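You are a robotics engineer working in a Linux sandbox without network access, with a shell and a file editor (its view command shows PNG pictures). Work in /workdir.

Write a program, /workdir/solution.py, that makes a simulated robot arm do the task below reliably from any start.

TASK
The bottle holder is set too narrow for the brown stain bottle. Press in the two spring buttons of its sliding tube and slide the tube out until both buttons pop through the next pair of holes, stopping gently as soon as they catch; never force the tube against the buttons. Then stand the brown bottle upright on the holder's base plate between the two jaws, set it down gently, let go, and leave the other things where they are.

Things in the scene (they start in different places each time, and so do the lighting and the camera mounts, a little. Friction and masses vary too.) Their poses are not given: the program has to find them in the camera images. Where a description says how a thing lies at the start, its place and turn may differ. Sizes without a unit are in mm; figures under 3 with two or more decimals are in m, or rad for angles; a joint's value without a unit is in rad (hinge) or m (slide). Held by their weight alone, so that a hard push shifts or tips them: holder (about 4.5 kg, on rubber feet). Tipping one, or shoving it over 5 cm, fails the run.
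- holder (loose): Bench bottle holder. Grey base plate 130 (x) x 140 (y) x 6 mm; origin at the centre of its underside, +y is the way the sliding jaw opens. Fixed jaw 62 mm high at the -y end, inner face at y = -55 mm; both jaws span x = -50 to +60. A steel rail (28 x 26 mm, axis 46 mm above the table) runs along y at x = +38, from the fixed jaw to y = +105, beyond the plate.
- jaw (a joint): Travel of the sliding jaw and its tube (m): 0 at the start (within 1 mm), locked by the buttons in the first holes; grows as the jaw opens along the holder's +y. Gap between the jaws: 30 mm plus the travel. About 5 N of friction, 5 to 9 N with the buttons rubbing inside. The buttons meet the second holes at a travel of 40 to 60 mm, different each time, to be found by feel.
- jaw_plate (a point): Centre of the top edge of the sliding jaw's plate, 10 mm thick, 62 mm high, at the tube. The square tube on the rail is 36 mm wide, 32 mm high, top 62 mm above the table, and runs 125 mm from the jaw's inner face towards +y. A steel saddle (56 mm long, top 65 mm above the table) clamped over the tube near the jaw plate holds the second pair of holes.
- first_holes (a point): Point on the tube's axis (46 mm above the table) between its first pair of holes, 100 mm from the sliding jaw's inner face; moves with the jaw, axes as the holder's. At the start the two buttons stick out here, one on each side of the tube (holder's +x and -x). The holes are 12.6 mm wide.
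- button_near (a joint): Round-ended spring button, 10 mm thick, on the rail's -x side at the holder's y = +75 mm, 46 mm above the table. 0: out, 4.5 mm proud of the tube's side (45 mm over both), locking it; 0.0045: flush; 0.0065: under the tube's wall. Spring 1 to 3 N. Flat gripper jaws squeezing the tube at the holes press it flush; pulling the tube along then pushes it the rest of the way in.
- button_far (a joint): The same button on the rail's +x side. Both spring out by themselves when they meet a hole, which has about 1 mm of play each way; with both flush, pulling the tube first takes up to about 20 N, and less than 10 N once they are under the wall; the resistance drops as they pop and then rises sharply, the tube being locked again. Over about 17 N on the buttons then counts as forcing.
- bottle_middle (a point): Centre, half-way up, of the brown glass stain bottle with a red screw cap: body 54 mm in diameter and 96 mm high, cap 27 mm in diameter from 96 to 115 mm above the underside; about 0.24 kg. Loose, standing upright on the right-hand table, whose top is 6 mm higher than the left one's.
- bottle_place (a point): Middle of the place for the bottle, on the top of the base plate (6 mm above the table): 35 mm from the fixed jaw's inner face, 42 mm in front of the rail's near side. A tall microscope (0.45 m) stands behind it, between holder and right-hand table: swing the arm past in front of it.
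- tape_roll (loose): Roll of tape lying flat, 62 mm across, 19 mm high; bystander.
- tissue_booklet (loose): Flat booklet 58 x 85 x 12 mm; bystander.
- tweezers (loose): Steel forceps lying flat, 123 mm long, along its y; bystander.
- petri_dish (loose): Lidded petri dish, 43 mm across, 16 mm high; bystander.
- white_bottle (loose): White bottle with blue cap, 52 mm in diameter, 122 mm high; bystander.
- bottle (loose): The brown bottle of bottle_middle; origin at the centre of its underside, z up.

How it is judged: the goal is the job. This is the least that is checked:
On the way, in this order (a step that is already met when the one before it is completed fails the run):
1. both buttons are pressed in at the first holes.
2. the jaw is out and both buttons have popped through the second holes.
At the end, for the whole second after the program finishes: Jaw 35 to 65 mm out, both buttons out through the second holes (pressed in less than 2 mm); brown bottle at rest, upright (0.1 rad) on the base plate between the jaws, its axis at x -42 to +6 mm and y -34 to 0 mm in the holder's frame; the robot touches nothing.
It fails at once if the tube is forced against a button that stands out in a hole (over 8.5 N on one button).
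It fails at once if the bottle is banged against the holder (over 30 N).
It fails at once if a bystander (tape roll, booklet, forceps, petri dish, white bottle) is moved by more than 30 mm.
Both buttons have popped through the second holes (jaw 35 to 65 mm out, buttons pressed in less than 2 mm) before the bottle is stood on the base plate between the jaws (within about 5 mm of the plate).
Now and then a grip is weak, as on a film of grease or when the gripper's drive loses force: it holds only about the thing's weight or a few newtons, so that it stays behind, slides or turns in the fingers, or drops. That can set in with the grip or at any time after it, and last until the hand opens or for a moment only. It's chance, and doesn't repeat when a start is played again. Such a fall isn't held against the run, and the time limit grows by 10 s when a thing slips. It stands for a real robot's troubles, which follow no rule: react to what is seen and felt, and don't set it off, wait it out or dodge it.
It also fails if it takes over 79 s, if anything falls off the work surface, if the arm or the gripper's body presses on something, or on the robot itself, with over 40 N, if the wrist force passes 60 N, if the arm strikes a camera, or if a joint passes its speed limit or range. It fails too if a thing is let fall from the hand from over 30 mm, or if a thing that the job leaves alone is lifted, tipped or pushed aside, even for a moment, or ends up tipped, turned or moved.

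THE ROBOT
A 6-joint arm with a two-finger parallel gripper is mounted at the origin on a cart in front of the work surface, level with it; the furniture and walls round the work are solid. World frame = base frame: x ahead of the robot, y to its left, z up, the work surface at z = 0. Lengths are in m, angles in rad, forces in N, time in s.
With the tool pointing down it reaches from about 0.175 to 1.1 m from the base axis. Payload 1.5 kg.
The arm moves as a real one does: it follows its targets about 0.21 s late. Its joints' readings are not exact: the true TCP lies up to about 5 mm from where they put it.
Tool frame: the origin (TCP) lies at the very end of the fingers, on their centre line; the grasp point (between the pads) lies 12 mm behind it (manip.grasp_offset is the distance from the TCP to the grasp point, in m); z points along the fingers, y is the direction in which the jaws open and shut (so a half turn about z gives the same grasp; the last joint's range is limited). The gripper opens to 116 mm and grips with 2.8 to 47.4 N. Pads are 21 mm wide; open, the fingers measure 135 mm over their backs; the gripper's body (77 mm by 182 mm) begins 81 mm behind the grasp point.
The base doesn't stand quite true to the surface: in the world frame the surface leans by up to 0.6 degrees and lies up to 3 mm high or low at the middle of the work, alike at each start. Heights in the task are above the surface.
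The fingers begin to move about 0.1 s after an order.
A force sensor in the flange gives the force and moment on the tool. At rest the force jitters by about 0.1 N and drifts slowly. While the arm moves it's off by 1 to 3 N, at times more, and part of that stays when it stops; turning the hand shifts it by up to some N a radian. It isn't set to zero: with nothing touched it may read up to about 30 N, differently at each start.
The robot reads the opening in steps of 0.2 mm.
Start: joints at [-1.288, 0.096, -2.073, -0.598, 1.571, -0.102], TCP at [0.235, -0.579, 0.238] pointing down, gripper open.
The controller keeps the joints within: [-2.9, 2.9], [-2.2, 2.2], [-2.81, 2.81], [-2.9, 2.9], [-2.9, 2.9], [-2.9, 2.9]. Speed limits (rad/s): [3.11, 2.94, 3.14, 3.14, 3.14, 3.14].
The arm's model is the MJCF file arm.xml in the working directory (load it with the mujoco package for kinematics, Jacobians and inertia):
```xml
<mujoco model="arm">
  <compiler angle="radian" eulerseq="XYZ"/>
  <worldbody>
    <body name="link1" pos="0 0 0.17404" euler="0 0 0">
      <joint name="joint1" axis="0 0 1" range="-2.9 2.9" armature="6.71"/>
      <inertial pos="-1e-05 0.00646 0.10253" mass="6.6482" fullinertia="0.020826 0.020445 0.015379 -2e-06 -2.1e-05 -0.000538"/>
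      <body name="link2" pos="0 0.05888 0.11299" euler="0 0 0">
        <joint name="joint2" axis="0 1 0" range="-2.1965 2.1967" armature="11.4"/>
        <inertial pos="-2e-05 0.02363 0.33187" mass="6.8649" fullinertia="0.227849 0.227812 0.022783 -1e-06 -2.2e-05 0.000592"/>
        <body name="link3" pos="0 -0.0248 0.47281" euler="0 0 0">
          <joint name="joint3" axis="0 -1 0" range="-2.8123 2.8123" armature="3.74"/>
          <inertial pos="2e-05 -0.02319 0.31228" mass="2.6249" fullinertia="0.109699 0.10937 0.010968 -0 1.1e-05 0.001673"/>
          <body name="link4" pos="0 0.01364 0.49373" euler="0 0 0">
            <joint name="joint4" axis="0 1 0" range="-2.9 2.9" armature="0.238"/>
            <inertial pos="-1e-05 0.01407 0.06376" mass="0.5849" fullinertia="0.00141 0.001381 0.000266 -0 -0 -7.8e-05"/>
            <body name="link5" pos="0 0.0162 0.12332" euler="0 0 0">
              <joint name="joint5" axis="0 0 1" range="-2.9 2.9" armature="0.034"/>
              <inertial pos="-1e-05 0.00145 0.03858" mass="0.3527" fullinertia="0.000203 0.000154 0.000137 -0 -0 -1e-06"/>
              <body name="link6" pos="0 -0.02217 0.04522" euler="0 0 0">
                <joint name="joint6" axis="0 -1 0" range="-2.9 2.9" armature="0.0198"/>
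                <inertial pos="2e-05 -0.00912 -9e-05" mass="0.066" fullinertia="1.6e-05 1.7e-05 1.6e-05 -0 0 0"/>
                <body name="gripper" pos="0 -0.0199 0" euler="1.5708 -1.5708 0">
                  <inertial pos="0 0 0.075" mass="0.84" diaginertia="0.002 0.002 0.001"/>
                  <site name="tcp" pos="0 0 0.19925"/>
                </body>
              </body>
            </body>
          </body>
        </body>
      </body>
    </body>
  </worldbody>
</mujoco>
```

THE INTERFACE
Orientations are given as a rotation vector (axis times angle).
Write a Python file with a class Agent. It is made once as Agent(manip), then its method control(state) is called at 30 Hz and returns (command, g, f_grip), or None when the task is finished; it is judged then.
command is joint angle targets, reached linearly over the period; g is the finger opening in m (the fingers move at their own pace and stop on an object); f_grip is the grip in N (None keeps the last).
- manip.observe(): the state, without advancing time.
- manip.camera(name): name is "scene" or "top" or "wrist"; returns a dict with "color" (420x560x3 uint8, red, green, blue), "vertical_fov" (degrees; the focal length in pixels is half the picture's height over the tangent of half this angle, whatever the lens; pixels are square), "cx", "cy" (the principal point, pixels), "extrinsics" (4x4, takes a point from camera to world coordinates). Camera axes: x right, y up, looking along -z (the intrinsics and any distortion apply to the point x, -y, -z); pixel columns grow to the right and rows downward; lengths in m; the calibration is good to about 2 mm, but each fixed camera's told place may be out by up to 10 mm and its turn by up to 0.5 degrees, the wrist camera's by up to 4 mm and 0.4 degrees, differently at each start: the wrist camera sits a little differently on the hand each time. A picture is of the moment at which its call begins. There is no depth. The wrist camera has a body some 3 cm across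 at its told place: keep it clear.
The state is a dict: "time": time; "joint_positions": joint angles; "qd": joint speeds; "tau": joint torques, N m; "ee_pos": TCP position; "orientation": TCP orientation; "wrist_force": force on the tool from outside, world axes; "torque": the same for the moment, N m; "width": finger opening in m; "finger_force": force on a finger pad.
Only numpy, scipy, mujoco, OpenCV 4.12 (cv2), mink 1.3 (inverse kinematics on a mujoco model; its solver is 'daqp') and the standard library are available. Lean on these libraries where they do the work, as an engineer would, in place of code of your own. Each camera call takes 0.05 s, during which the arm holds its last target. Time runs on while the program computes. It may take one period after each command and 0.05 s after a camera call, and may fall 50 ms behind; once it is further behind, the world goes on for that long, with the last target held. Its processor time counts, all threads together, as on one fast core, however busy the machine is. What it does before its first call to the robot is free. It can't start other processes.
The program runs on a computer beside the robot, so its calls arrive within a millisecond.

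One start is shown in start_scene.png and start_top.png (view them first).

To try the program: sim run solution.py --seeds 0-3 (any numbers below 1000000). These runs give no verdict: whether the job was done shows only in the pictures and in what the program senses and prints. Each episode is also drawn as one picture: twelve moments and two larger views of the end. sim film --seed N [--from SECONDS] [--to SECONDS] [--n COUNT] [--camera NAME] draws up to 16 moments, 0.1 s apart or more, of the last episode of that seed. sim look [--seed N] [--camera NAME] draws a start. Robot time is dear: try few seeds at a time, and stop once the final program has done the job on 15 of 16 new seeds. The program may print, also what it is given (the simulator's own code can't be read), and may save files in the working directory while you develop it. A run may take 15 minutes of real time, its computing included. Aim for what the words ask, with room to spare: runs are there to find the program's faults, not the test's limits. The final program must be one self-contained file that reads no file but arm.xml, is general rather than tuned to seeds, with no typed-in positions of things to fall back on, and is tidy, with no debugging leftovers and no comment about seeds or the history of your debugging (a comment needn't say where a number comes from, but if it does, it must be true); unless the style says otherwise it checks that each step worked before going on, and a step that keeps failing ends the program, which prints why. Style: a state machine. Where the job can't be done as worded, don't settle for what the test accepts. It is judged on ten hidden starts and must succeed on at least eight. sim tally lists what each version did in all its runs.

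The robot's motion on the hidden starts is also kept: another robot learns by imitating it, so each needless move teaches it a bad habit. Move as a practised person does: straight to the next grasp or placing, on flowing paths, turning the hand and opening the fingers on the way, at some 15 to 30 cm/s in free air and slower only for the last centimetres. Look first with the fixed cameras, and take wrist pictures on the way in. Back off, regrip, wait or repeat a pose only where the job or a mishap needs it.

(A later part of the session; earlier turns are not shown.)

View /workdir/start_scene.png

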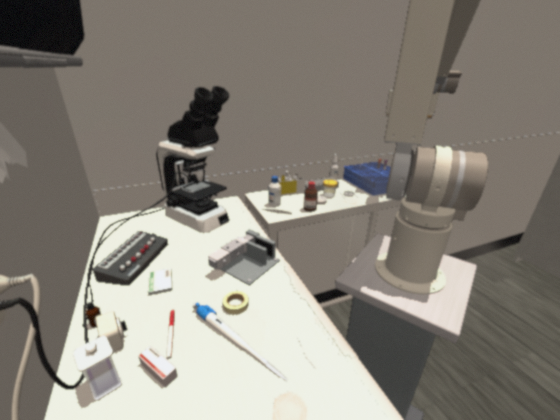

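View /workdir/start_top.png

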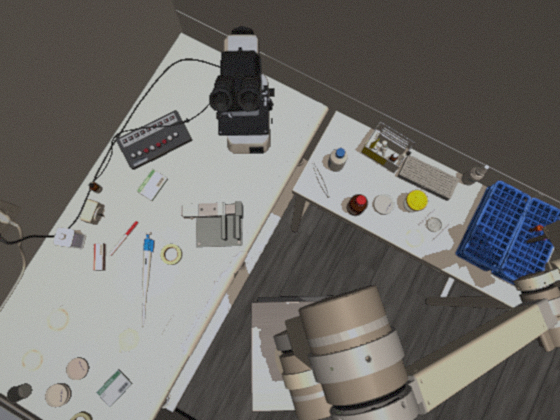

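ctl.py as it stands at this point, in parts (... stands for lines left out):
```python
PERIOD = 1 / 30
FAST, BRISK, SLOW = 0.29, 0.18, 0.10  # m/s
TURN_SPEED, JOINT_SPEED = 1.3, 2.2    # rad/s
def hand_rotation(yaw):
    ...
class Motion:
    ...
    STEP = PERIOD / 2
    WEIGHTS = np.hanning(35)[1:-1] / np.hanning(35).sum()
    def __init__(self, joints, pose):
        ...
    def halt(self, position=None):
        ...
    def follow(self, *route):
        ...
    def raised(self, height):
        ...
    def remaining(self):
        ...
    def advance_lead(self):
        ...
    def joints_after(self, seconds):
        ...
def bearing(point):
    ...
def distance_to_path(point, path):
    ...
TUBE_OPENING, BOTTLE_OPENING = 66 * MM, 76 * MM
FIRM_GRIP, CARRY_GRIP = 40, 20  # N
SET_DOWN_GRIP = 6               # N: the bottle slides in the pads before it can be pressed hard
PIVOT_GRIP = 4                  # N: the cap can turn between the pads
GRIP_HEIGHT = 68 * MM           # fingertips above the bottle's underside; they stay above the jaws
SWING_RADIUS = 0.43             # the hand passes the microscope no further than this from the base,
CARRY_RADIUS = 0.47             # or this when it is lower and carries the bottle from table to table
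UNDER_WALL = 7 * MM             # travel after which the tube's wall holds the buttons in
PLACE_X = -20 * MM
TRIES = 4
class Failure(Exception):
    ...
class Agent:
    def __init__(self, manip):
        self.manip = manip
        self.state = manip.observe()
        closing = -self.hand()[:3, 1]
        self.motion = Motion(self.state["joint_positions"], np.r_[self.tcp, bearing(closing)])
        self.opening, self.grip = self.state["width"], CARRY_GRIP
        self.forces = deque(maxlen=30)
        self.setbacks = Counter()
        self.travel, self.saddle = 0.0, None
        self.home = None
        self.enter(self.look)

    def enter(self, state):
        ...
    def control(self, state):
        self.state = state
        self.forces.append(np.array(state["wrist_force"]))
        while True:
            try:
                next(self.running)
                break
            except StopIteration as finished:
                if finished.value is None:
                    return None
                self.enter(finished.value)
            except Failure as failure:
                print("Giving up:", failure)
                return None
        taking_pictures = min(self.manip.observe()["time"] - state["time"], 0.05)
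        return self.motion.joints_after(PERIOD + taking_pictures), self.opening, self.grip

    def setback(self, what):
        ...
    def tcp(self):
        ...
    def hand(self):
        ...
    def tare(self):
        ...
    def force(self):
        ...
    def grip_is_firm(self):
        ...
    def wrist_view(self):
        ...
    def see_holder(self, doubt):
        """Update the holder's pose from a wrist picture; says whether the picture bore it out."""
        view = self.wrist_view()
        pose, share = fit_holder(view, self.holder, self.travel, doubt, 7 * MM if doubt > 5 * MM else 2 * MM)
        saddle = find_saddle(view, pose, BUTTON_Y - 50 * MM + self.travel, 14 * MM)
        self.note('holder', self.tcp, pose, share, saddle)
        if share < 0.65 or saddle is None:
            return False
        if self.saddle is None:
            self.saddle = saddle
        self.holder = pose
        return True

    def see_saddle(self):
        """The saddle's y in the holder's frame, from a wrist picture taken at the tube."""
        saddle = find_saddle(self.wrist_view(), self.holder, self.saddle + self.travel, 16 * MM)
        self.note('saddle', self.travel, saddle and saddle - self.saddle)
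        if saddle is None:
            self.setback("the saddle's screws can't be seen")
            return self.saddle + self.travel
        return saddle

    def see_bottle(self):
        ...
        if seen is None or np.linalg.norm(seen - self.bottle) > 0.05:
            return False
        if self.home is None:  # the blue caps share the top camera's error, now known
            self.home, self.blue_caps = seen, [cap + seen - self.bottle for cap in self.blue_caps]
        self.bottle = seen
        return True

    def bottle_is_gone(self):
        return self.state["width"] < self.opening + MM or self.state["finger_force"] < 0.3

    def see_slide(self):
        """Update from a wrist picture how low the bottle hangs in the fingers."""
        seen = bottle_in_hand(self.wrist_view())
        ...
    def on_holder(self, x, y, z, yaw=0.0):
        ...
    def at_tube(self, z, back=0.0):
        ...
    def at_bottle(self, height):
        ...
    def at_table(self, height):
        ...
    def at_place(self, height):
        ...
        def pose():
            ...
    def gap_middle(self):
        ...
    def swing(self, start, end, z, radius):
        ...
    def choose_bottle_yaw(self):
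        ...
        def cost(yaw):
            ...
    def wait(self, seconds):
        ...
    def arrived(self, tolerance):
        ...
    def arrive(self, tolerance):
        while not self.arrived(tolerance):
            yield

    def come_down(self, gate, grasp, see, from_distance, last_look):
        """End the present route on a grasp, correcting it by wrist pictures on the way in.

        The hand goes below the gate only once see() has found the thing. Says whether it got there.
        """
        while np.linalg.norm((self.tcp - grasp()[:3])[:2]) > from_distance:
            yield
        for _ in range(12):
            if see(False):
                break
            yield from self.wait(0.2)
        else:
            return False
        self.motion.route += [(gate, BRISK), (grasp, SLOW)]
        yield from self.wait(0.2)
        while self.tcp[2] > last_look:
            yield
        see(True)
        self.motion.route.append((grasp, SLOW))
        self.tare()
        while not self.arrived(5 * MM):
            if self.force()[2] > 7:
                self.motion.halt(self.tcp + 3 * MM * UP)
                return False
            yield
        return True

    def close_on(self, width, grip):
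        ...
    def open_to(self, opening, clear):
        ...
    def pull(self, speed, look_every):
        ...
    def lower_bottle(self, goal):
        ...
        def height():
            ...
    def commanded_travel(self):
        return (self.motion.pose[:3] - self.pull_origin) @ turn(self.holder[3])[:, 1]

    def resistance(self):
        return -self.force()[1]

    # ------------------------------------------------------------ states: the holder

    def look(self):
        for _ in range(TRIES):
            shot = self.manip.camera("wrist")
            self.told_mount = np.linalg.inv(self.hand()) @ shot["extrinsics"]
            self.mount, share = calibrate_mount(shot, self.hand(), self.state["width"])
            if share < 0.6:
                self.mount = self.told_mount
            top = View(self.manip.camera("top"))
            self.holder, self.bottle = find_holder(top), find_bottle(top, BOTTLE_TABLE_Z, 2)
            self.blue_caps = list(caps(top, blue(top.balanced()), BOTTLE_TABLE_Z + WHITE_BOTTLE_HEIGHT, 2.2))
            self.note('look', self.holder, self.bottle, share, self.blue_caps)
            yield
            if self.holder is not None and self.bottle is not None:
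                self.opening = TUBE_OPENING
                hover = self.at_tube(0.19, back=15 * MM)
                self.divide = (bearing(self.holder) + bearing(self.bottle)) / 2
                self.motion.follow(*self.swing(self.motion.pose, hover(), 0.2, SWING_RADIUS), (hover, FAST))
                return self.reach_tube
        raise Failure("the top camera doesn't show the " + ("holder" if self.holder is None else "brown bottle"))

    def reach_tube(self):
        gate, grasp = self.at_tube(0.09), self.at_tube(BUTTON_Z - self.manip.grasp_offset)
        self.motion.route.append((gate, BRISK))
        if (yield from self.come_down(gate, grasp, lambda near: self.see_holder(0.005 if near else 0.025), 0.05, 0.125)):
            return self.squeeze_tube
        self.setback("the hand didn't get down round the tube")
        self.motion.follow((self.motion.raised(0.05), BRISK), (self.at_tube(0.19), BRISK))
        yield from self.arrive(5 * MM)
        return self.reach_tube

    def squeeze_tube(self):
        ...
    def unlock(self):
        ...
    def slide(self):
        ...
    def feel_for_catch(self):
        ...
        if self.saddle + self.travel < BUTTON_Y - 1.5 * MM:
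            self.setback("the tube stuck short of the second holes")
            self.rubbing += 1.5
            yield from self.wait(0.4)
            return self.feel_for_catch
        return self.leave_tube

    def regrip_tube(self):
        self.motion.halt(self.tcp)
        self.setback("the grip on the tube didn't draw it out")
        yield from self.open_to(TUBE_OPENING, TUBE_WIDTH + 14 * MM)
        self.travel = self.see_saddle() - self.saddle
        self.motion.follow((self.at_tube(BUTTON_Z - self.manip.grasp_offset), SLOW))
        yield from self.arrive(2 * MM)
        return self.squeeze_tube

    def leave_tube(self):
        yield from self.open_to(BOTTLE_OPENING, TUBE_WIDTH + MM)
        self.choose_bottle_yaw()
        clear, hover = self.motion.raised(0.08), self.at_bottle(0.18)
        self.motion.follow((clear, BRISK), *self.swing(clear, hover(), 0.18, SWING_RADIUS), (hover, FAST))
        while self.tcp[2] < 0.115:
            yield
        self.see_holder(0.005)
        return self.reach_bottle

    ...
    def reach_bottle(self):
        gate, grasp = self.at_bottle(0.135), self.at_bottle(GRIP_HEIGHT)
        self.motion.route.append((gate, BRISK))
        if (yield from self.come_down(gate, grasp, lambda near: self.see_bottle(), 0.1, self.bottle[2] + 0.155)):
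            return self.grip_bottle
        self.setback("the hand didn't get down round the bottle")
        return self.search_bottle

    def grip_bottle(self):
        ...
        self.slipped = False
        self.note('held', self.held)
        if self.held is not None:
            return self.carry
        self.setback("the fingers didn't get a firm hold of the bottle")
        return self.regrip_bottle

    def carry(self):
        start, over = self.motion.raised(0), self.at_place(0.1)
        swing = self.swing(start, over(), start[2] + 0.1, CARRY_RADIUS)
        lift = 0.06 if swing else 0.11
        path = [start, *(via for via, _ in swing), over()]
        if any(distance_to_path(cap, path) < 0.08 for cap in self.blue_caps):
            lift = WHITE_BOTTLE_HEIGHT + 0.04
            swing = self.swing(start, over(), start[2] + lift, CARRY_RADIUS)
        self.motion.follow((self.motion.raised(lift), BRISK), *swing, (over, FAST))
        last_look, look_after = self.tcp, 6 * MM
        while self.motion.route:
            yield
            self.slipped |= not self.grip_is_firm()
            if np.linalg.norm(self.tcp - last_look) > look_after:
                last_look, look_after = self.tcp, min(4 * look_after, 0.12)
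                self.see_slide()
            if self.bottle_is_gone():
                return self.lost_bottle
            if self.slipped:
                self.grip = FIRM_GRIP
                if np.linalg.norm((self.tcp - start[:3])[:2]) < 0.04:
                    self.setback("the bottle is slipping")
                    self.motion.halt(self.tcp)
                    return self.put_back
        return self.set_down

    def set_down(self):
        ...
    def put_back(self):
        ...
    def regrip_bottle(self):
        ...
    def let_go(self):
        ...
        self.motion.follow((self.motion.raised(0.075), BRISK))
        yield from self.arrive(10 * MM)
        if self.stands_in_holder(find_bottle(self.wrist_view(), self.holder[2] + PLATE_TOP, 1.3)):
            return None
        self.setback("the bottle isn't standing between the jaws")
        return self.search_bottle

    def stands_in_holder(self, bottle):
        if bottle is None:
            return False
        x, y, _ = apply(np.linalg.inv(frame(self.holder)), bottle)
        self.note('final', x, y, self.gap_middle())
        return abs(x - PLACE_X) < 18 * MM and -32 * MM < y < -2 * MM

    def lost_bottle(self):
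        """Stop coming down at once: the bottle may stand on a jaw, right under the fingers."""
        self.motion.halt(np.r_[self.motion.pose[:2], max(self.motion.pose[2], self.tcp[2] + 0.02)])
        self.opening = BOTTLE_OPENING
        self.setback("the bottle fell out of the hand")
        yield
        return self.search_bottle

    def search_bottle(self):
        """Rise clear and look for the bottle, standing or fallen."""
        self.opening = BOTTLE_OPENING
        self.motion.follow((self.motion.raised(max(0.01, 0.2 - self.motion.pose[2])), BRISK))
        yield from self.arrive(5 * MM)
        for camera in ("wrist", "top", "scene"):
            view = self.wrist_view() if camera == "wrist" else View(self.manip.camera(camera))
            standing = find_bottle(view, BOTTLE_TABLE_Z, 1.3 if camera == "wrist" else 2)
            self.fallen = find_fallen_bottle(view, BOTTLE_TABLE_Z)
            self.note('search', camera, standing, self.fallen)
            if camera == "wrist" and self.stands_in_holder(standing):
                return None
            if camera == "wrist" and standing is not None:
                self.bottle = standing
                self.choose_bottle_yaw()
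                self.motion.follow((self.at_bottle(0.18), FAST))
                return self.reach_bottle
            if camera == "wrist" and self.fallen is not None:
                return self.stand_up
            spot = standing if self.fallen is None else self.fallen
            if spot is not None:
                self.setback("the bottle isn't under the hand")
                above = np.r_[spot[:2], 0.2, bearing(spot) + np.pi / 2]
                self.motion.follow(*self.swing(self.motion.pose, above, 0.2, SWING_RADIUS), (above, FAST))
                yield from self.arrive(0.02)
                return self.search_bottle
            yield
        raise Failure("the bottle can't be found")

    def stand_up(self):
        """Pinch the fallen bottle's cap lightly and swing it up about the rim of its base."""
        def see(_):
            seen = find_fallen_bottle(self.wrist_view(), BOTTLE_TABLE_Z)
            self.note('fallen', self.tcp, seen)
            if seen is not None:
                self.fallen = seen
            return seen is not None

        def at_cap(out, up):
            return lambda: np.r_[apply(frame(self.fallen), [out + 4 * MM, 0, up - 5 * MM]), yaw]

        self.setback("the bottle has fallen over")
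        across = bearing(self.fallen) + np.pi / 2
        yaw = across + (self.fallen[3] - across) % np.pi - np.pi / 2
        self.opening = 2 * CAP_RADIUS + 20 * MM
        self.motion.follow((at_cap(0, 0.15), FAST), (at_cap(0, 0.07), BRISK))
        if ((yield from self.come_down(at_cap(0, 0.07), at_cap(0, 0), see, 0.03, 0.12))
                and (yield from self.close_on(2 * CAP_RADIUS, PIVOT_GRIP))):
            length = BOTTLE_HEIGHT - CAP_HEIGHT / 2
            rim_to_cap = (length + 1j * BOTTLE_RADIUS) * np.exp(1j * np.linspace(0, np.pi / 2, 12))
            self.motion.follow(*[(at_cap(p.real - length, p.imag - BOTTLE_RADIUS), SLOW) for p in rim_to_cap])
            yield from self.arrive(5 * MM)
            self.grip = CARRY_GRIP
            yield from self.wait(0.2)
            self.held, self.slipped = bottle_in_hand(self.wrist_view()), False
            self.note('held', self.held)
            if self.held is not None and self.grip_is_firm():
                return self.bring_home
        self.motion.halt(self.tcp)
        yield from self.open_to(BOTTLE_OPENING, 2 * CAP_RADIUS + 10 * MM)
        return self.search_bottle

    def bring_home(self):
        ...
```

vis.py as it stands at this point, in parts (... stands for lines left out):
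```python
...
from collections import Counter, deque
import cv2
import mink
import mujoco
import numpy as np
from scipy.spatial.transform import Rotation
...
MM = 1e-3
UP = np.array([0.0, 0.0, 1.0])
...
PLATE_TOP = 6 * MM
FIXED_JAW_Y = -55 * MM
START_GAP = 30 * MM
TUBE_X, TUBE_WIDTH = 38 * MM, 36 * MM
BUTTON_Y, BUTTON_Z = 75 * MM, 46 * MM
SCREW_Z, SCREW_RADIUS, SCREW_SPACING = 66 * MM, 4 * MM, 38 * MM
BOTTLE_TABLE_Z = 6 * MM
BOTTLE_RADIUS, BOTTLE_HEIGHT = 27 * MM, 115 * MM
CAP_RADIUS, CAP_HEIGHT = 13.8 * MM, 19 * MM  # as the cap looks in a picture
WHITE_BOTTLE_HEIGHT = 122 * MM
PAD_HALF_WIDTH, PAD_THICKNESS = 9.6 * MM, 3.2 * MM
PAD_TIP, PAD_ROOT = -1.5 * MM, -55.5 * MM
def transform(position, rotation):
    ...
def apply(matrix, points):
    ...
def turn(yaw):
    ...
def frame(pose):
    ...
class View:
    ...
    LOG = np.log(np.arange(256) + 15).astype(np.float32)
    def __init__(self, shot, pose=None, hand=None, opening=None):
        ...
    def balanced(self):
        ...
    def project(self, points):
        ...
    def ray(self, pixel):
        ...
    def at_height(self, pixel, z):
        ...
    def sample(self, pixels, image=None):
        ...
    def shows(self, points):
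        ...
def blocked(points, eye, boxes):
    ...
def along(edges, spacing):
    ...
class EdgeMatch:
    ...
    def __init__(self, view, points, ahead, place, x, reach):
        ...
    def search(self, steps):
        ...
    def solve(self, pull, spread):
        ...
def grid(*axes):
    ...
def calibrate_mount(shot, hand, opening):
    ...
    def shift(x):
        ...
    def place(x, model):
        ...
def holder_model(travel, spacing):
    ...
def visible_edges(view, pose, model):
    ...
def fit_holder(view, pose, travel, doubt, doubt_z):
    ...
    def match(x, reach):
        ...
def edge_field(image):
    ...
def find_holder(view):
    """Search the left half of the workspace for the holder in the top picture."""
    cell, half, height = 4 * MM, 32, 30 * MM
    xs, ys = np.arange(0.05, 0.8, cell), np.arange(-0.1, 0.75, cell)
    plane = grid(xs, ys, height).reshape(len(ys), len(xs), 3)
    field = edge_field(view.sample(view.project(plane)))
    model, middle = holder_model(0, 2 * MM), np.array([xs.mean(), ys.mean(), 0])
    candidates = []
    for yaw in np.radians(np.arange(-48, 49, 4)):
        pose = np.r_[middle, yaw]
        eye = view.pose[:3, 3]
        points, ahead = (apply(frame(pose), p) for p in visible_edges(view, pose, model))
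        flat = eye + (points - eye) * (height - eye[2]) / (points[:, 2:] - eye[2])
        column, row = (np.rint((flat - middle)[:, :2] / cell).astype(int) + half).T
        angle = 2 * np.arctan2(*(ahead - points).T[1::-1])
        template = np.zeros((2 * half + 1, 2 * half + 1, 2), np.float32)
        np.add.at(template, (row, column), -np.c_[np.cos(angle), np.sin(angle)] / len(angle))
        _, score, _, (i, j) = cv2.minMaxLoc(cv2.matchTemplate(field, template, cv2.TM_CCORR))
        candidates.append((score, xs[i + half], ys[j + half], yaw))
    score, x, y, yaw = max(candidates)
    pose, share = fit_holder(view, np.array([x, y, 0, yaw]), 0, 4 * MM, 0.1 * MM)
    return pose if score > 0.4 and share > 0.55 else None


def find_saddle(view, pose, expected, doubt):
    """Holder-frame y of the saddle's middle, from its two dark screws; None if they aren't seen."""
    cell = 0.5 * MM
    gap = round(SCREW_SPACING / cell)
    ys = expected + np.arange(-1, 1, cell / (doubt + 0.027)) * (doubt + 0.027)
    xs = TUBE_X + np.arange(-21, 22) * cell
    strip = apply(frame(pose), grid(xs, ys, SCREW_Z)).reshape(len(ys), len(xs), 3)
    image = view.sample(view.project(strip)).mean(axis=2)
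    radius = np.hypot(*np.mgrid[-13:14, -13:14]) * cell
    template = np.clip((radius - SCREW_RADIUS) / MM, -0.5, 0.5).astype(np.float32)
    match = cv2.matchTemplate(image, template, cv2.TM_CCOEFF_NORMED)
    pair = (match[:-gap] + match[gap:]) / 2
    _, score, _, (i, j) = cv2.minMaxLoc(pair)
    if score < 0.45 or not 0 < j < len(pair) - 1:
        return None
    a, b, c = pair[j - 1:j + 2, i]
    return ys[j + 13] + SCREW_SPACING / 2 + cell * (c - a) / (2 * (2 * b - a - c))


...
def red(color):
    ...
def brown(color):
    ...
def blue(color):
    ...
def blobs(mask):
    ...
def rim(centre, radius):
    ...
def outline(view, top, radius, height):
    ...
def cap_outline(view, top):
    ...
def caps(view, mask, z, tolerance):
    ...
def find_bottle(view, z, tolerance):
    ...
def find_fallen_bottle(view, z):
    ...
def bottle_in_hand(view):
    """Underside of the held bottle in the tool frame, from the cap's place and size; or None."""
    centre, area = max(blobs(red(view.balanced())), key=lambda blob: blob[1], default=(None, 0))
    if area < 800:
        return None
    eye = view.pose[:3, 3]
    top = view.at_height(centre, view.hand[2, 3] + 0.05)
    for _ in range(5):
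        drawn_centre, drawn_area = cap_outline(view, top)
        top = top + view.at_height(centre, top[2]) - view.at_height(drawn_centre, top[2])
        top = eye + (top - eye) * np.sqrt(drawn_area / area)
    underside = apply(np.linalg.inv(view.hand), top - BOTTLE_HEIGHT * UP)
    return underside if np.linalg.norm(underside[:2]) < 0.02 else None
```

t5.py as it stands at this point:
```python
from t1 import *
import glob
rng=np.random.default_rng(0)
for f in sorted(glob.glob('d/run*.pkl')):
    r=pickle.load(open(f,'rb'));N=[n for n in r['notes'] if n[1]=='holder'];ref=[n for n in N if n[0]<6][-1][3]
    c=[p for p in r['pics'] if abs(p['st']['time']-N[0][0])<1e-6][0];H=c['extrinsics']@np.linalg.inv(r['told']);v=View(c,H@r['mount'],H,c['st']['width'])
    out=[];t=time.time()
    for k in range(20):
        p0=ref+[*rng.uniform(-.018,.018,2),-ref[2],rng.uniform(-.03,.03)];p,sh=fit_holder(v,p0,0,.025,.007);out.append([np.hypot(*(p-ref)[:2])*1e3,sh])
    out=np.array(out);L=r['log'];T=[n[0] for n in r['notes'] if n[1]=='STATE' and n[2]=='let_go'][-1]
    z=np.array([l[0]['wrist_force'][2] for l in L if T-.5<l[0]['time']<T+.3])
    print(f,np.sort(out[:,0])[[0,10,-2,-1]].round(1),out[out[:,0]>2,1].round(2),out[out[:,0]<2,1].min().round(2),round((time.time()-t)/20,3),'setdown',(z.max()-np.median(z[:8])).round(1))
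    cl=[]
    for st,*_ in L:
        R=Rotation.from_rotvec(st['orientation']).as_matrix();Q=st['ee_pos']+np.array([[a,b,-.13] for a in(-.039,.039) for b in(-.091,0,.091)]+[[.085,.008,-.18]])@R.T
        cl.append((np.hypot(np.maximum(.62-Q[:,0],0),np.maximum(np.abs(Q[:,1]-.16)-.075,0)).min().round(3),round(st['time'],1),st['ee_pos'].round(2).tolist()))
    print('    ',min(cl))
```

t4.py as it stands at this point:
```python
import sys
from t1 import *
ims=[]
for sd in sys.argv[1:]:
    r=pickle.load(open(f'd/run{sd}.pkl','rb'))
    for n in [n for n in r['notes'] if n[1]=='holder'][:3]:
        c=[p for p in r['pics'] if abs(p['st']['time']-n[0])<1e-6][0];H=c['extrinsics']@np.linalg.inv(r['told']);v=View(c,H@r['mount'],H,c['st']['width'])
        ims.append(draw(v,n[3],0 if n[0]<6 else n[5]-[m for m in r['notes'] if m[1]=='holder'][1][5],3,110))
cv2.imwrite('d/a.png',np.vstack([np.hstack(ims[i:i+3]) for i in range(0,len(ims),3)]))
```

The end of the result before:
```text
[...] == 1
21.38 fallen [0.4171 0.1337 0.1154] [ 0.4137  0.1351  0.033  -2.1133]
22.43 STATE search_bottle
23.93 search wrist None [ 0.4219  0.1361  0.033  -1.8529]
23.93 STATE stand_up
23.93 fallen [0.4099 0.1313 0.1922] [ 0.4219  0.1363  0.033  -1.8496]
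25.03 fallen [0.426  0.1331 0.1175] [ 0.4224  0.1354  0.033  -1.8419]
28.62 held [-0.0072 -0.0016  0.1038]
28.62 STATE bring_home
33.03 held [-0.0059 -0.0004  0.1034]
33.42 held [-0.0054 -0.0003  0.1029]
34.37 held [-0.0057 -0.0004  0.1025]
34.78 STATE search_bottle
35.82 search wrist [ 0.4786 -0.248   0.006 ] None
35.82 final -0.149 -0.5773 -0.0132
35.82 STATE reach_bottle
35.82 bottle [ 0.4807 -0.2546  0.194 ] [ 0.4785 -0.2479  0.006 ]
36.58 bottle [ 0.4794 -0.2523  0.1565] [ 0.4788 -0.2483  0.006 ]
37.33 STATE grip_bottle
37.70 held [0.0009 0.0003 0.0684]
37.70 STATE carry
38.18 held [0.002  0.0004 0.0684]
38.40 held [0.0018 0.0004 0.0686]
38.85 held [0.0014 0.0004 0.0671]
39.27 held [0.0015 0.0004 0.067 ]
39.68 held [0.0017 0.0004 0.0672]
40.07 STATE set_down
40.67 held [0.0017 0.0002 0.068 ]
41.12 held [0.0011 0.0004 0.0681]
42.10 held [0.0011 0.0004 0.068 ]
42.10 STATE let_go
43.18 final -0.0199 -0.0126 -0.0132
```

```bash
cd /workdir; python - <<'E'
s=open('ctl.py').read()
def rep(a,b):
    global s
    assert s.count(a)==1,(s.count(a),a); s=s.replace(a,b)
rep('''        self.travel, self.saddle = 0.0, None
        self.home = None
''','''        self.zero = np.zeros(3)
        self.mount = self.told_mount = None   # wrist camera in the tool frame, as found and as told
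        self.holder = None                    # x, y, z, yaw
        self.saddle = None                    # the saddle's y in the holder's frame before the pull
        self.travel = self.last_look = 0.0    # the jaw's travel now, and at the last picture
        self.pull_origin = None               # where the gripping hand would be at no travel
        self.rubbing = None                   # resistance of the tube with the buttons inside
        self.bottle = self.home = None        # underside of the standing bottle, now and at first
        self.bottle_yaw = self.fallen = None
        self.held, self.slipped = None, False  # underside of the held bottle in the tool frame
        self.blue_caps = []                   # where the white bottle may be
        self.divide = None                    # bearing half-way between holder and bottle
''')
rep('''            return None
        self.setback("the bottle isn't standing between''','''            return self.done
        self.setback("the bottle isn't standing between''')
rep('''self.stands_in_holder(standing):
                return None''','''self.stands_in_holder(standing):
                return self.done''')
i=s.index("    def stands_in_holder");j=s.index("    def lost_bottle");body=s[i:j]
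s=s[:i]+'''    def done(self):
        print(f"Done: the jaw is locked {self.travel / MM:.0f} mm out and the bottle stands between the jaws.")
        yield

    # ------------------------------------------------------------ states: a bottle that got away

'''+s[j:]
rep("    def bottle_is_gone(self):",body+"    def bottle_is_gone(self):")
rep("    def leave_tube(self):","    def leave_tube(self):\n        \"\"\"Let go and make for the bottle, checking on the way that the holder stayed where it was.\"\"\"")
rep("    def regrip_tube(self):","    def regrip_tube(self):\n        \"\"\"Let go and take the tube at its first holes again, wherever they are now.\"\"\"")
rep("    def carry(self):","    def carry(self):\n        \"\"\"Lift the bottle and take it over to the holder, watching that it stays in the fingers.\"\"\"")
rep("    def look(self):","    def look(self):\n        \"\"\"Calibrate the wrist camera, and find holder and bottles with the top camera.\"\"\"")
rep("""        if (yield from self.come_down(gate, grasp, lambda near: self.see_holder(0.005 if near else 0.025), 0.05, 0.125)):""","""
        def see(near):
            return self.see_holder(0.005 if near else 0.025)

        if (yield from self.come_down(gate, grasp, see, from_distance=0.05, last_look=0.125)):""")
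rep("""lambda near: self.see_bottle(), 0.1, self.bottle[2] + 0.155)):""","""lambda _: self.see_bottle(), from_distance=0.1, last_look=0.16)):""")
rep("see, 0.03, 0.12))","see, from_distance=0.03, last_look=0.12))")
rep("        The hand goes below the gate only once see() has found the thing. Says whether it got there.","        see(near) is called within from_distance of the grasp in plan, and again at the height last_look.\n        The hand goes below the gate only once the thing has been seen. Says whether it got there.")
rep("        taking_pictures =","        # The route runs on while a picture is taken, so that the arm doesn't falter.\n        taking_pictures =")
open('ctl.py','w').write(s)
v=open('vis.py').read().replace("score > 0.4 and share > 0.55","score > 0.35 and share > 0.5");open('vis.py','w').write(v)
E
cat > build.sh <<'E'
cat vis.py ctl.py | grep -v 'self.note(' > solution.py
E
sh build.sh; python -m pyflakes solution.py 2>/dev/null; awk 'length>120' solution.py; wc -l solution.py
cat > t6.py <<'E'
import re,glob
src=open('vis.py').read().replace("    if score < 0.45","    SC.append(score)\n    if score < 0.45");SC=[];exec(src)
import pickle
for f in sorted(glob.glob('d/run*.pkl')):
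    r=pickle.load(open(f,'rb'));N=[n for n in r['notes'] if n[1]=='holder'];ref=[n for n in N if n[0]<6][-1];SC.clear()
    for n in r['notes']:
        if n[1]=='saddle':
            c=[p for p in r['pics'] if abs(p['st']['time']-n[0])<1e-6][0];H=c['extrinsics']@np.linalg.inv(r['told']);find_saddle(View(c,H@r['mount'],H,.036),ref[3],ref[5]+n[2],.016)
    print(f,round(min(SC),2))
im=np.full((620,1500,3),255,'u1')
for k,sd in enumerate((6,9)):
    L=pickle.load(open(f'd/run{sd}.pkl','rb'))['log'];t=np.array([l[0]['time'] for l in L]);P=np.array([l[0]['ee_pos'] for l in L]);v=np.linalg.norm(np.diff(P,axis=0),axis=1)/np.diff(t);y0=300+310*k
    for g in(0,.15,.3): cv2.line(im,(0,int(y0-g*800)),(1500,int(y0-g*800)),(200,200,200))
    for a,c in((v,(255,0,0)),(P[1:,2],(0,0,255))): cv2.polylines(im,[np.c_[t[1:]*75,y0-a*800].astype('i4')],False,c)
cv2.imwrite('d/a.png',im)
E
python t6.py
```

View /workdir/d/a.png

```bash
cd /workdir; sed -n '/the job$/,$p' solution.py
```

```text
        offset = self.offsets[best] + (0.25 * (right - left) / np.maximum(2 * middle - left - right, 1e-6)).clip(-0.5, 0.5)
1056 solution.py
d/run0.pkl 0.98
d/run1.pkl 0.97
d/run2.pkl 0.98
d/run3.pkl 0.74
d/run4.pkl 0.87
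d/run5.pkl 0.98
d/run6.pkl 0.97
d/run7.pkl 0.86
d/run8.pkl 0.98
d/run9.pkl 0.97
```

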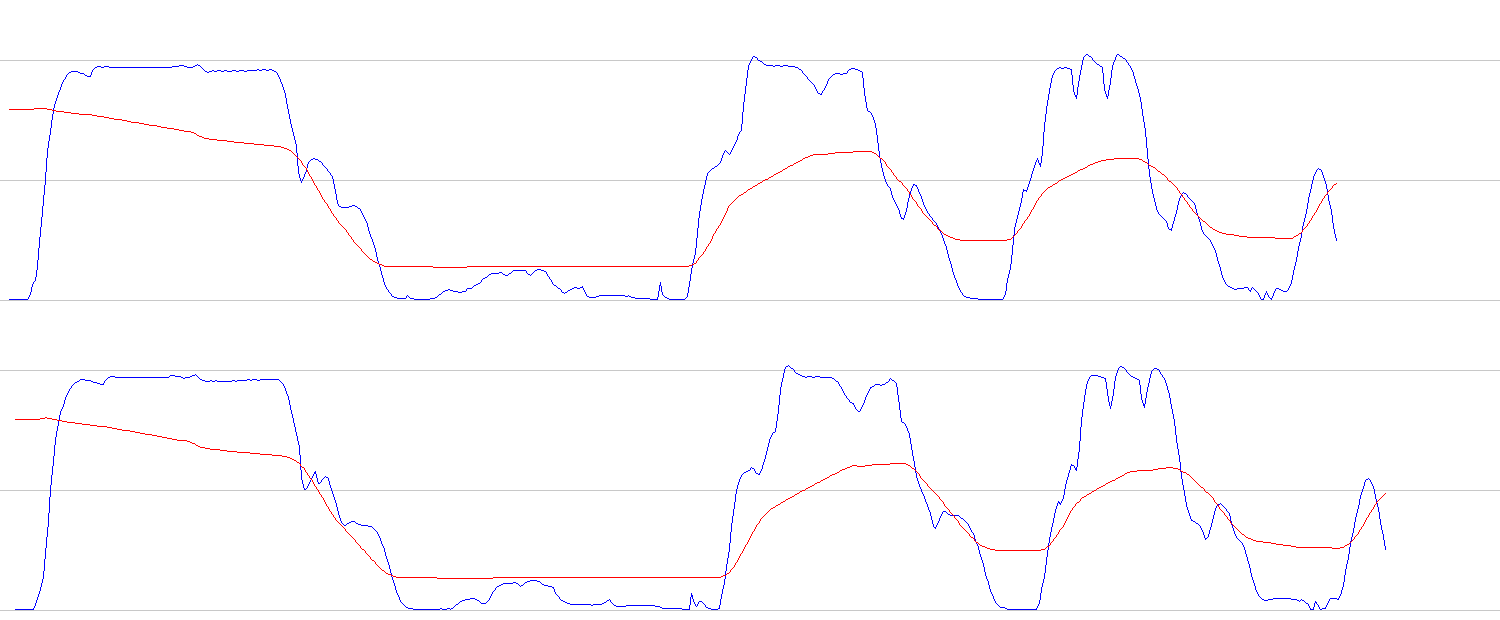

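```text
# ---------------------------------------------------------------- the job

TUBE_OPENING, BOTTLE_OPENING = 66 * MM, 76 * MM
FIRM_GRIP, CARRY_GRIP = 40, 20  # N
SET_DOWN_GRIP = 6               # N: the bottle slides in the pads before it can be pressed hard
PIVOT_GRIP = 4                  # N: the cap can turn between the pads
GRIP_HEIGHT = 68 * MM           # fingertips above the bottle's underside; they stay above the jaws
SWING_RADIUS = 0.43             # the hand passes the microscope no further than this from the base,
CARRY_RADIUS = 0.47             # or this when it is lower and carries the bottle from table to table
UNDER_WALL = 7 * MM             # travel after which the tube's wall holds the buttons in
PLACE_X = -20 * MM
TRIES = 4


class Failure(Exception):
    """The job can't go on."""


class Agent:
    def __init__(self, manip):
        self.manip = manip
        self.state = manip.observe()
        closing = -self.hand()[:3, 1]
        self.motion = Motion(self.state["joint_positions"], np.r_[self.tcp, bearing(closing)])
        self.opening, self.grip = self.state["width"], CARRY_GRIP
        self.forces = deque(maxlen=30)
        self.setbacks = Counter()
        self.zero = np.zeros(3)
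        self.mount = self.told_mount = None   # wrist camera in the tool frame, as found and as told
        self.holder = None                    # x, y, z, yaw
        self.saddle = None                    # the saddle's y in the holder's frame before the pull
        self.travel = self.last_look = 0.0    # the jaw's travel now, and at the last picture
        self.pull_origin = None               # where the gripping hand would be at no travel
        self.rubbing = None                   # resistance of the tube with the buttons inside
        self.bottle = self.home = None        # underside of the standing bottle, now and at first
        self.bottle_yaw = self.fallen = None
        self.held, self.slipped = None, False  # underside of the held bottle in the tool frame
        self.blue_caps = []                   # where the white bottle may be
        self.divide = None                    # bearing half-way between holder and bottle
        self.enter(self.look)

    def enter(self, state):
        self.running = state()

    def control(self, state):
        self.state = state
        self.forces.append(np.array(state["wrist_force"]))
        while True:
            try:
                next(self.running)
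                break
            except StopIteration as finished:
                if finished.value is None:
                    return None
                self.enter(finished.value)
            except Failure as failure:
                print("Giving up:", failure)
                return None
        # The route runs on while a picture is taken, so that the arm doesn't falter.
        taking_pictures = min(self.manip.observe()["time"] - state["time"], 0.05)
        return self.motion.joints_after(PERIOD + taking_pictures), self.opening, self.grip

    def setback(self, what):
        self.setbacks[what] += 1
        if self.setbacks[what] >= TRIES:
            raise Failure(f"{what}, {TRIES} times")
        print(f"{self.state['time']:.1f} s: {what}")

    # ------------------------------------------------------------ senses

    @property
    def tcp(self):
        return np.array(self.state["ee_pos"])

    def hand(self):
        return transform(self.tcp, Rotation.from_rotvec(self.state["orientation"]).as_matrix())

    def tare(self):
        self.zero = np.mean(list(self.forces)[-5:], axis=0)

    def force(self):
        """Force on the hand since the last tare, in the holder's axes."""
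        return (self.forces[-1] - self.zero) @ turn(self.holder[3])

    def grip_is_firm(self):
        return self.state["finger_force"] > 0.8 * self.grip

    def wrist_view(self):
        shot = self.manip.camera("wrist")
        hand = shot["extrinsics"] @ np.linalg.inv(self.told_mount)
        return View(shot, hand @ self.mount, hand, self.state["width"])

    def see_holder(self, doubt):
        """Update the holder's pose from a wrist picture; says whether the picture bore it out."""
        view = self.wrist_view()
        pose, share = fit_holder(view, self.holder, self.travel, doubt, 7 * MM if doubt > 5 * MM else 2 * MM)
        saddle = find_saddle(view, pose, BUTTON_Y - 50 * MM + self.travel, 14 * MM)
        if share < 0.65 or saddle is None:
            return False
        if self.saddle is None:
            self.saddle = saddle
        self.holder = pose
        return True

    def see_saddle(self):
        """The saddle's y in the holder's frame, from a wrist picture taken at the tube."""
        saddle = find_saddle(self.wrist_view(), self.holder, self.saddle + self.travel, 16 * MM)
        if saddle is None:
            self.setback("the saddle's screws can't be seen")
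            return self.saddle + self.travel
        return saddle

    def see_bottle(self):
        """Update the standing bottle's place from a wrist picture; says whether it was seen."""
        seen = find_bottle(self.wrist_view(), self.bottle[2], 1.3)
        if seen is None or np.linalg.norm(seen - self.bottle) > 0.05:
            return False
        if self.home is None:  # the blue caps share the top camera's error, now known
            self.home, self.blue_caps = seen, [cap + seen - self.bottle for cap in self.blue_caps]
        self.bottle = seen
        return True

    def stands_in_holder(self, bottle):
        if bottle is None:
            return False
        x, y, _ = apply(np.linalg.inv(frame(self.holder)), bottle)
        return abs(x - PLACE_X) < 18 * MM and -32 * MM < y < -2 * MM

    def bottle_is_gone(self):
        return self.state["width"] < self.opening + MM or self.state["finger_force"] < 0.3

    def see_slide(self):
        """Update from a wrist picture how low the bottle hangs in the fingers."""
        seen = bottle_in_hand(self.wrist_view())
        if seen is not None and abs(seen[2] - self.held[2]) > 4 * MM:
            self.held[2], self.slipped = seen[2], True

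    # ------------------------------------------------------------ places

    def on_holder(self, x, y, z, yaw=0.0):
        return np.r_[apply(frame(self.holder), [x, y, z]), self.holder[3] + yaw]

    def at_tube(self, z, back=0.0):
        return lambda: self.on_holder(TUBE_X, BUTTON_Y + self.travel - back, z)

    def at_bottle(self, height):
        return lambda: np.r_[self.bottle + height * UP, self.bottle_yaw]

    def at_table(self, height):
        """Hand pose that has the held bottle's underside this far above where it stood."""
        return lambda: self.at_bottle(self.held[2] + height)()

    def at_place(self, height):
        """Hand pose that has the held bottle's underside this far above the middle of the gap.

        The pads close across the gap, so they centre the bottle where room is tight.
        """
        def pose():
            goal = self.on_holder(PLACE_X, self.gap_middle(), PLATE_TOP + height, np.pi / 2)
            return goal - np.r_[hand_rotation(goal[3]) @ self.held, 0]
        return pose

    def gap_middle(self):
        return FIXED_JAW_Y + (START_GAP + self.travel) / 2

    def swing(self, start, end, z, radius):
        """The leg, if one is needed, that takes a move from table to table in front of the microscope."""
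        before, after = (turn(self.divide)[:2, 1] @ pose[:2] for pose in (start, end))
        if before * after >= 0:
            return []
        via = start + before / (before - after) * (end - start)
        via[:2] *= min(1, radius / np.linalg.norm(via[:2]))
        via[2] = z
        return [(via, FAST)]

    def choose_bottle_yaw(self):
        """Fingers across the line from the base, or as near that as keeps them off the white bottle."""
        across = bearing(self.bottle) + np.pi / 2

        def cost(yaw):
            reach = turn(yaw)[:, 0] * (BOTTLE_OPENING / 2 + 0.015)
            room = min([distance_to_path(cap, [self.bottle - reach, self.bottle + reach]) for cap in self.blue_caps],
                       default=1)
            return abs(yaw - across) + 100 * max(0, 0.065 - room)

        self.bottle_yaw = min(across + np.radians(np.arange(-90, 91, 10)), key=cost)

    # ------------------------------------------------------------ shared moves

    def wait(self, seconds):
        until = self.state["time"] + seconds - PERIOD / 2
        while self.state["time"] < until:
            yield

    def arrived(self, tolerance):
        left = self.motion.remaining()
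        return left < 1e-6 or left + np.linalg.norm(self.tcp - self.motion.pose[:3]) < tolerance

    def arrive(self, tolerance):
        while not self.arrived(tolerance):
            yield

    def come_down(self, gate, grasp, see, from_distance, last_look):
        """End the present route on a grasp, correcting it by wrist pictures on the way in.

        see(near) is called within from_distance of the grasp in plan, and again at the height last_look.
        The hand goes below the gate only once the thing has been seen. Says whether it got there.
        """
        while np.linalg.norm((self.tcp - grasp()[:3])[:2]) > from_distance:
            yield
        for _ in range(12):
            if see(False):
                break
            yield from self.wait(0.2)
        else:
            return False
        self.motion.route += [(gate, BRISK), (grasp, SLOW)]
        yield from self.wait(0.2)
        while self.tcp[2] > last_look:
            yield
        see(True)
        self.motion.route.append((grasp, SLOW))
        self.tare()
        while not self.arrived(5 * MM):
            if self.force()[2] > 7:
                self.motion.halt(self.tcp + 3 * MM * UP)
                return False
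            yield
        return True

    def close_on(self, width, grip):
        """Close the fingers; says whether they hold something of this width firmly."""
        self.opening, self.grip = width - 20 * MM, grip
        until = self.state["time"] + 1.0
        while not self.grip_is_firm() and self.state["time"] < until:
            if self.state["width"] > width + 12 * MM:
                self.tare()
            yield
        self.opening = width - 3 * MM  # should the thing slip out, the fingers won't close in above it
        yield
        return self.grip_is_firm() and abs(self.state["width"] - width) < 2 * MM

    def open_to(self, opening, clear):
        """Open the fingers, and wait until they are past the width clear."""
        self.opening = opening
        for _ in range(30):
            yield
            if self.state["width"] > clear:
                return
        raise Failure("the fingers don't open")

    def pull(self, speed, look_every):
        """One period of drawing the tube out, yielding to sideways forces; says whether the grip holds."""
        axes, force = turn(self.holder[3]), self.force()
        give = 0.25 * MM * (force - force.clip(-1, 1))
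        self.motion.drift = axes @ [give[0], speed, give[2]]
        self.travel = (self.tcp - self.pull_origin) @ axes[:, 1]
        if not self.grip_is_firm() or self.state["width"] > TUBE_WIDTH + MM:
            return False
        if self.travel - self.last_look > look_every:
            self.last_look = self.travel
            return self.travel - (self.see_saddle() - self.saddle) < 2 * MM
        return True

    def lower_bottle(self, goal):
        """Lower the held bottle, slowly at the end, until it touches; says whether it stands at goal(0)."""
        def height():
            return self.tcp[2] - goal(0)()[2]

        self.motion.route += [(goal(7 * MM), SLOW), (goal(-10 * MM), 12 * MM)]
        looks = [look for look in (0.045, 0.085) if look < height()]
        while not self.arrived(MM):
            yield
            if self.bottle_is_gone():
                return False
            self.zero = np.median(list(self.forces)[-16:-3], axis=0)
            if height() < 0.08 and self.force()[2] > (2.8 if height() < 10 * MM else 5):
                break
            if looks and height() < looks[-1]:
                looks.pop()
                self.see_slide()
            self.slipped |= not self.grip_is_firm()
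            if height() < (0.02 if self.slipped else 0.08):
                self.grip = SET_DOWN_GRIP
            elif self.slipped:
                self.grip = FIRM_GRIP
        self.motion.halt(self.tcp)
        yield
        self.see_slide()
        return abs(height()) < 8 * MM

    def commanded_travel(self):
        return (self.motion.pose[:3] - self.pull_origin) @ turn(self.holder[3])[:, 1]

    def resistance(self):
        return -self.force()[1]

    # ------------------------------------------------------------ states: the holder

    def look(self):
        """Calibrate the wrist camera, and find holder and bottles with the top camera."""
        for _ in range(TRIES):
            shot = self.manip.camera("wrist")
            self.told_mount = np.linalg.inv(self.hand()) @ shot["extrinsics"]
            self.mount, share = calibrate_mount(shot, self.hand(), self.state["width"])
            if share < 0.6:
                self.mount = self.told_mount
            top = View(self.manip.camera("top"))
            self.holder, self.bottle = find_holder(top), find_bottle(top, BOTTLE_TABLE_Z, 2)
            self.blue_caps = list(caps(top, blue(top.balanced()), BOTTLE_TABLE_Z + WHITE_BOTTLE_HEIGHT, 2.2))
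            yield
            if self.holder is not None and self.bottle is not None:
                self.opening = TUBE_OPENING
                hover = self.at_tube(0.19, back=15 * MM)
                self.divide = (bearing(self.holder) + bearing(self.bottle)) / 2
                self.motion.follow(*self.swing(self.motion.pose, hover(), 0.2, SWING_RADIUS), (hover, FAST))
                return self.reach_tube
        raise Failure("the top camera doesn't show the " + ("holder" if self.holder is None else "brown bottle"))

    def reach_tube(self):
        gate, grasp = self.at_tube(0.09), self.at_tube(BUTTON_Z - self.manip.grasp_offset)
        self.motion.route.append((gate, BRISK))

        def see(near):
            return self.see_holder(0.005 if near else 0.025)

        if (yield from self.come_down(gate, grasp, see, from_distance=0.05, last_look=0.125)):
            return self.squeeze_tube
        self.setback("the hand didn't get down round the tube")
        self.motion.follow((self.motion.raised(0.05), BRISK), (self.at_tube(0.19), BRISK))
        yield from self.arrive(5 * MM)
        return self.reach_tube

    def squeeze_tube(self):
        """Close on the tube at its first holes, which presses both buttons flush."""
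        if not (yield from self.close_on(TUBE_WIDTH, FIRM_GRIP)):
            return self.regrip_tube
        self.motion.halt(self.tcp)
        saddle = self.see_saddle()
        if self.travel == 0:
            self.saddle = saddle
        self.travel = self.last_look = saddle - self.saddle
        self.pull_origin = self.tcp - self.travel * turn(self.holder[3])[:, 1]
        return self.unlock

    def unlock(self):
        """Pull slowly until the tube's wall has pushed the buttons right in."""
        while self.travel < UNDER_WALL - 3 * MM:
            if not self.pull(15 * MM, 3 * MM) or self.resistance() > 24:
                return self.regrip_tube
            yield
        return self.slide

    def slide(self):
        """Draw the tube out until the saddle, which holds the second holes, is nearly at the buttons."""
        rubbing = []
        while self.commanded_travel() < BUTTON_Y - self.saddle - 4 * MM:
            limit = 24 if self.travel < UNDER_WALL + 3 * MM else 16
            if not self.pull(35 * MM, 10 * MM) or self.resistance() > limit:
                return self.regrip_tube
            rubbing.append(self.resistance())
            yield
        self.rubbing = np.median(rubbing[-12:]) if len(rubbing) > 15 else 8.0
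        return self.feel_for_catch

    def feel_for_catch(self):
        """Creep on until the resistance rises as the buttons catch, then stop pulling."""
        while self.resistance() < self.rubbing + 3:
            if not self.pull(5 * MM, 6 * MM):
                return self.regrip_tube
            if self.travel > 66 * MM:
                raise Failure("the buttons didn't catch in the second holes")
            yield
        self.motion.halt(self.tcp)
        yield
        self.travel = self.see_saddle() - self.saddle
        if self.saddle + self.travel < BUTTON_Y - 1.5 * MM:
            self.setback("the tube stuck short of the second holes")
            self.rubbing += 1.5
            yield from self.wait(0.4)
            return self.feel_for_catch
        return self.leave_tube

    def regrip_tube(self):
        """Let go and take the tube at its first holes again, wherever they are now."""
        self.motion.halt(self.tcp)
        self.setback("the grip on the tube didn't draw it out")
        yield from self.open_to(TUBE_OPENING, TUBE_WIDTH + 14 * MM)
        self.travel = self.see_saddle() - self.saddle
        self.motion.follow((self.at_tube(BUTTON_Z - self.manip.grasp_offset), SLOW))
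        yield from self.arrive(2 * MM)
        return self.squeeze_tube

    def leave_tube(self):
        """Let go and make for the bottle, checking on the way that the holder stayed where it was."""
        yield from self.open_to(BOTTLE_OPENING, TUBE_WIDTH + MM)
        self.choose_bottle_yaw()
        clear, hover = self.motion.raised(0.08), self.at_bottle(0.18)
        self.motion.follow((clear, BRISK), *self.swing(clear, hover(), 0.18, SWING_RADIUS), (hover, FAST))
        while self.tcp[2] < 0.115:
            yield
        self.see_holder(0.005)
        return self.reach_bottle

    # ------------------------------------------------------------ states: the bottle

    def reach_bottle(self):
        gate, grasp = self.at_bottle(0.135), self.at_bottle(GRIP_HEIGHT)
        self.motion.route.append((gate, BRISK))
        if (yield from self.come_down(gate, grasp, lambda _: self.see_bottle(), from_distance=0.1, last_look=0.16)):
            return self.grip_bottle
        self.setback("the hand didn't get down round the bottle")
        return self.search_bottle

    def grip_bottle(self):
        firm = yield from self.close_on(2 * BOTTLE_RADIUS, CARRY_GRIP)
        self.held = bottle_in_hand(self.wrist_view()) if firm else None
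        self.slipped = False
        if self.held is not None:
            return self.carry
        self.setback("the fingers didn't get a firm hold of the bottle")
        return self.regrip_bottle

    def carry(self):
        """Lift the bottle and take it over to the holder, watching that it stays in the fingers."""
        start, over = self.motion.raised(0), self.at_place(0.1)
        swing = self.swing(start, over(), start[2] + 0.1, CARRY_RADIUS)
        lift = 0.06 if swing else 0.11
        path = [start, *(via for via, _ in swing), over()]
        if any(distance_to_path(cap, path) < 0.08 for cap in self.blue_caps):
            lift = WHITE_BOTTLE_HEIGHT + 0.04
            swing = self.swing(start, over(), start[2] + lift, CARRY_RADIUS)
        self.motion.follow((self.motion.raised(lift), BRISK), *swing, (over, FAST))
        last_look, look_after = self.tcp, 6 * MM
        while self.motion.route:
            yield
            self.slipped |= not self.grip_is_firm()
            if np.linalg.norm(self.tcp - last_look) > look_after:
                last_look, look_after = self.tcp, min(4 * look_after, 0.12)
                self.see_slide()
            if self.bottle_is_gone():
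                return self.lost_bottle
            if self.slipped:
                self.grip = FIRM_GRIP
                if np.linalg.norm((self.tcp - start[:3])[:2]) < 0.04:
                    self.setback("the bottle is slipping")
                    self.motion.halt(self.tcp)
                    return self.put_back
        return self.set_down

    def set_down(self):
        if (yield from self.lower_bottle(self.at_place)):
            return self.let_go
        if self.bottle_is_gone():
            return self.lost_bottle
        self.setback("the bottle didn't come down on the plate")
        self.grip = CARRY_GRIP
        self.motion.follow((self.at_place(0.1), SLOW))
        yield from self.arrive(3 * MM)
        self.see_holder(0.01)
        return self.set_down

    def put_back(self):
        """Stand a slipping bottle where it was, to take a new grip."""
        yield from self.wait(0.3)
        self.see_slide()
        while not self.bottle_is_gone() and self.tcp[2] - self.at_table(0)()[2] > 6 * MM:
            if (yield from self.lower_bottle(self.at_table)):
                break
            self.setback("the bottle didn't come down on the table")
        return self.regrip_bottle

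    def regrip_bottle(self):
        self.motion.halt(self.tcp)
        yield from self.open_to(BOTTLE_OPENING, 2 * BOTTLE_RADIUS + 10 * MM)
        if not self.see_bottle():
            return self.search_bottle
        self.motion.follow((self.at_bottle(GRIP_HEIGHT), SLOW))
        yield from self.arrive(3 * MM)
        return self.grip_bottle

    def let_go(self):
        yield from self.open_to(BOTTLE_OPENING, 2 * BOTTLE_RADIUS + MM)
        self.motion.follow((self.motion.raised(0.075), BRISK))
        yield from self.arrive(10 * MM)
        if self.stands_in_holder(find_bottle(self.wrist_view(), self.holder[2] + PLATE_TOP, 1.3)):
            return self.done
        self.setback("the bottle isn't standing between the jaws")
        return self.search_bottle

    def done(self):
        print(f"Done: the jaw is locked {self.travel / MM:.0f} mm out and the bottle stands between the jaws.")
        yield

    # ------------------------------------------------------------ states: a bottle that got away

    def lost_bottle(self):
        """Stop coming down at once: the bottle may stand on a jaw, right under the fingers."""
        self.motion.halt(np.r_[self.motion.pose[:2], max(self.motion.pose[2], self.tcp[2] + 0.02)])
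        self.opening = BOTTLE_OPENING
        self.setback("the bottle fell out of the hand")
        yield
        return self.search_bottle

    def search_bottle(self):
        """Rise clear and look for the bottle, standing or fallen."""
        self.opening = BOTTLE_OPENING
        self.motion.follow((self.motion.raised(max(0.01, 0.2 - self.motion.pose[2])), BRISK))
        yield from self.arrive(5 * MM)
        for camera in ("wrist", "top", "scene"):
            view = self.wrist_view() if camera == "wrist" else View(self.manip.camera(camera))
            standing = find_bottle(view, BOTTLE_TABLE_Z, 1.3 if camera == "wrist" else 2)
            self.fallen = find_fallen_bottle(view, BOTTLE_TABLE_Z)
            if camera == "wrist" and self.stands_in_holder(standing):
                return self.done
            if camera == "wrist" and standing is not None:
                self.bottle = standing
                self.choose_bottle_yaw()
                self.motion.follow((self.at_bottle(0.18), FAST))
                return self.reach_bottle
            if camera == "wrist" and self.fallen is not None:
                return self.stand_up
            spot = standing if self.fallen is None else self.fallen
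            if spot is not None:
                self.setback("the bottle isn't under the hand")
                above = np.r_[spot[:2], 0.2, bearing(spot) + np.pi / 2]
                self.motion.follow(*self.swing(self.motion.pose, above, 0.2, SWING_RADIUS), (above, FAST))
                yield from self.arrive(0.02)
                return self.search_bottle
            yield
        raise Failure("the bottle can't be found")

    def stand_up(self):
        """Pinch the fallen bottle's cap lightly and swing it up about the rim of its base."""
        def see(_):
            seen = find_fallen_bottle(self.wrist_view(), BOTTLE_TABLE_Z)
            if seen is not None:
                self.fallen = seen
            return seen is not None

        def at_cap(out, up):
            return lambda: np.r_[apply(frame(self.fallen), [out + 4 * MM, 0, up - 5 * MM]), yaw]

        self.setback("the bottle has fallen over")
        across = bearing(self.fallen) + np.pi / 2
        yaw = across + (self.fallen[3] - across) % np.pi - np.pi / 2
        self.opening = 2 * CAP_RADIUS + 20 * MM
        self.motion.follow((at_cap(0, 0.15), FAST), (at_cap(0, 0.07), BRISK))
        if ((yield from self.come_down(at_cap(0, 0.07), at_cap(0, 0), see, from_distance=0.03, last_look=0.12))
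                and (yield from self.close_on(2 * CAP_RADIUS, PIVOT_GRIP))):
            length = BOTTLE_HEIGHT - CAP_HEIGHT / 2
            rim_to_cap = (length + 1j * BOTTLE_RADIUS) * np.exp(1j * np.linspace(0, np.pi / 2, 12))
            self.motion.follow(*[(at_cap(p.real - length, p.imag - BOTTLE_RADIUS), SLOW) for p in rim_to_cap])
            yield from self.arrive(5 * MM)
            self.grip = CARRY_GRIP
            yield from self.wait(0.2)
            self.held, self.slipped = bottle_in_hand(self.wrist_view()), False
            if self.held is not None and self.grip_is_firm():
                return self.bring_home
        self.motion.halt(self.tcp)
        yield from self.open_to(BOTTLE_OPENING, 2 * CAP_RADIUS + 10 * MM)
        return self.search_bottle

    def bring_home(self):
        """Hanging by its cap the bottle isn't upright enough for the holder: stand it where it first stood."""
        self.bottle = self.home
        self.choose_bottle_yaw()
        clear = self.motion.raised(WHITE_BOTTLE_HEIGHT + 0.03)
        over = np.r_[self.bottle[:2], clear[2], self.bottle_yaw]
        self.motion.follow((clear, BRISK), *self.swing(clear, over, clear[2], SWING_RADIUS), (over, BRISK))
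        while self.motion.route:
            yield
            if self.bottle_is_gone():
                return self.lost_bottle
        yield from self.lower_bottle(self.at_table)
        yield from self.open_to(BOTTLE_OPENING, 2 * BOTTLE_RADIUS)
        return self.search_bottle
```

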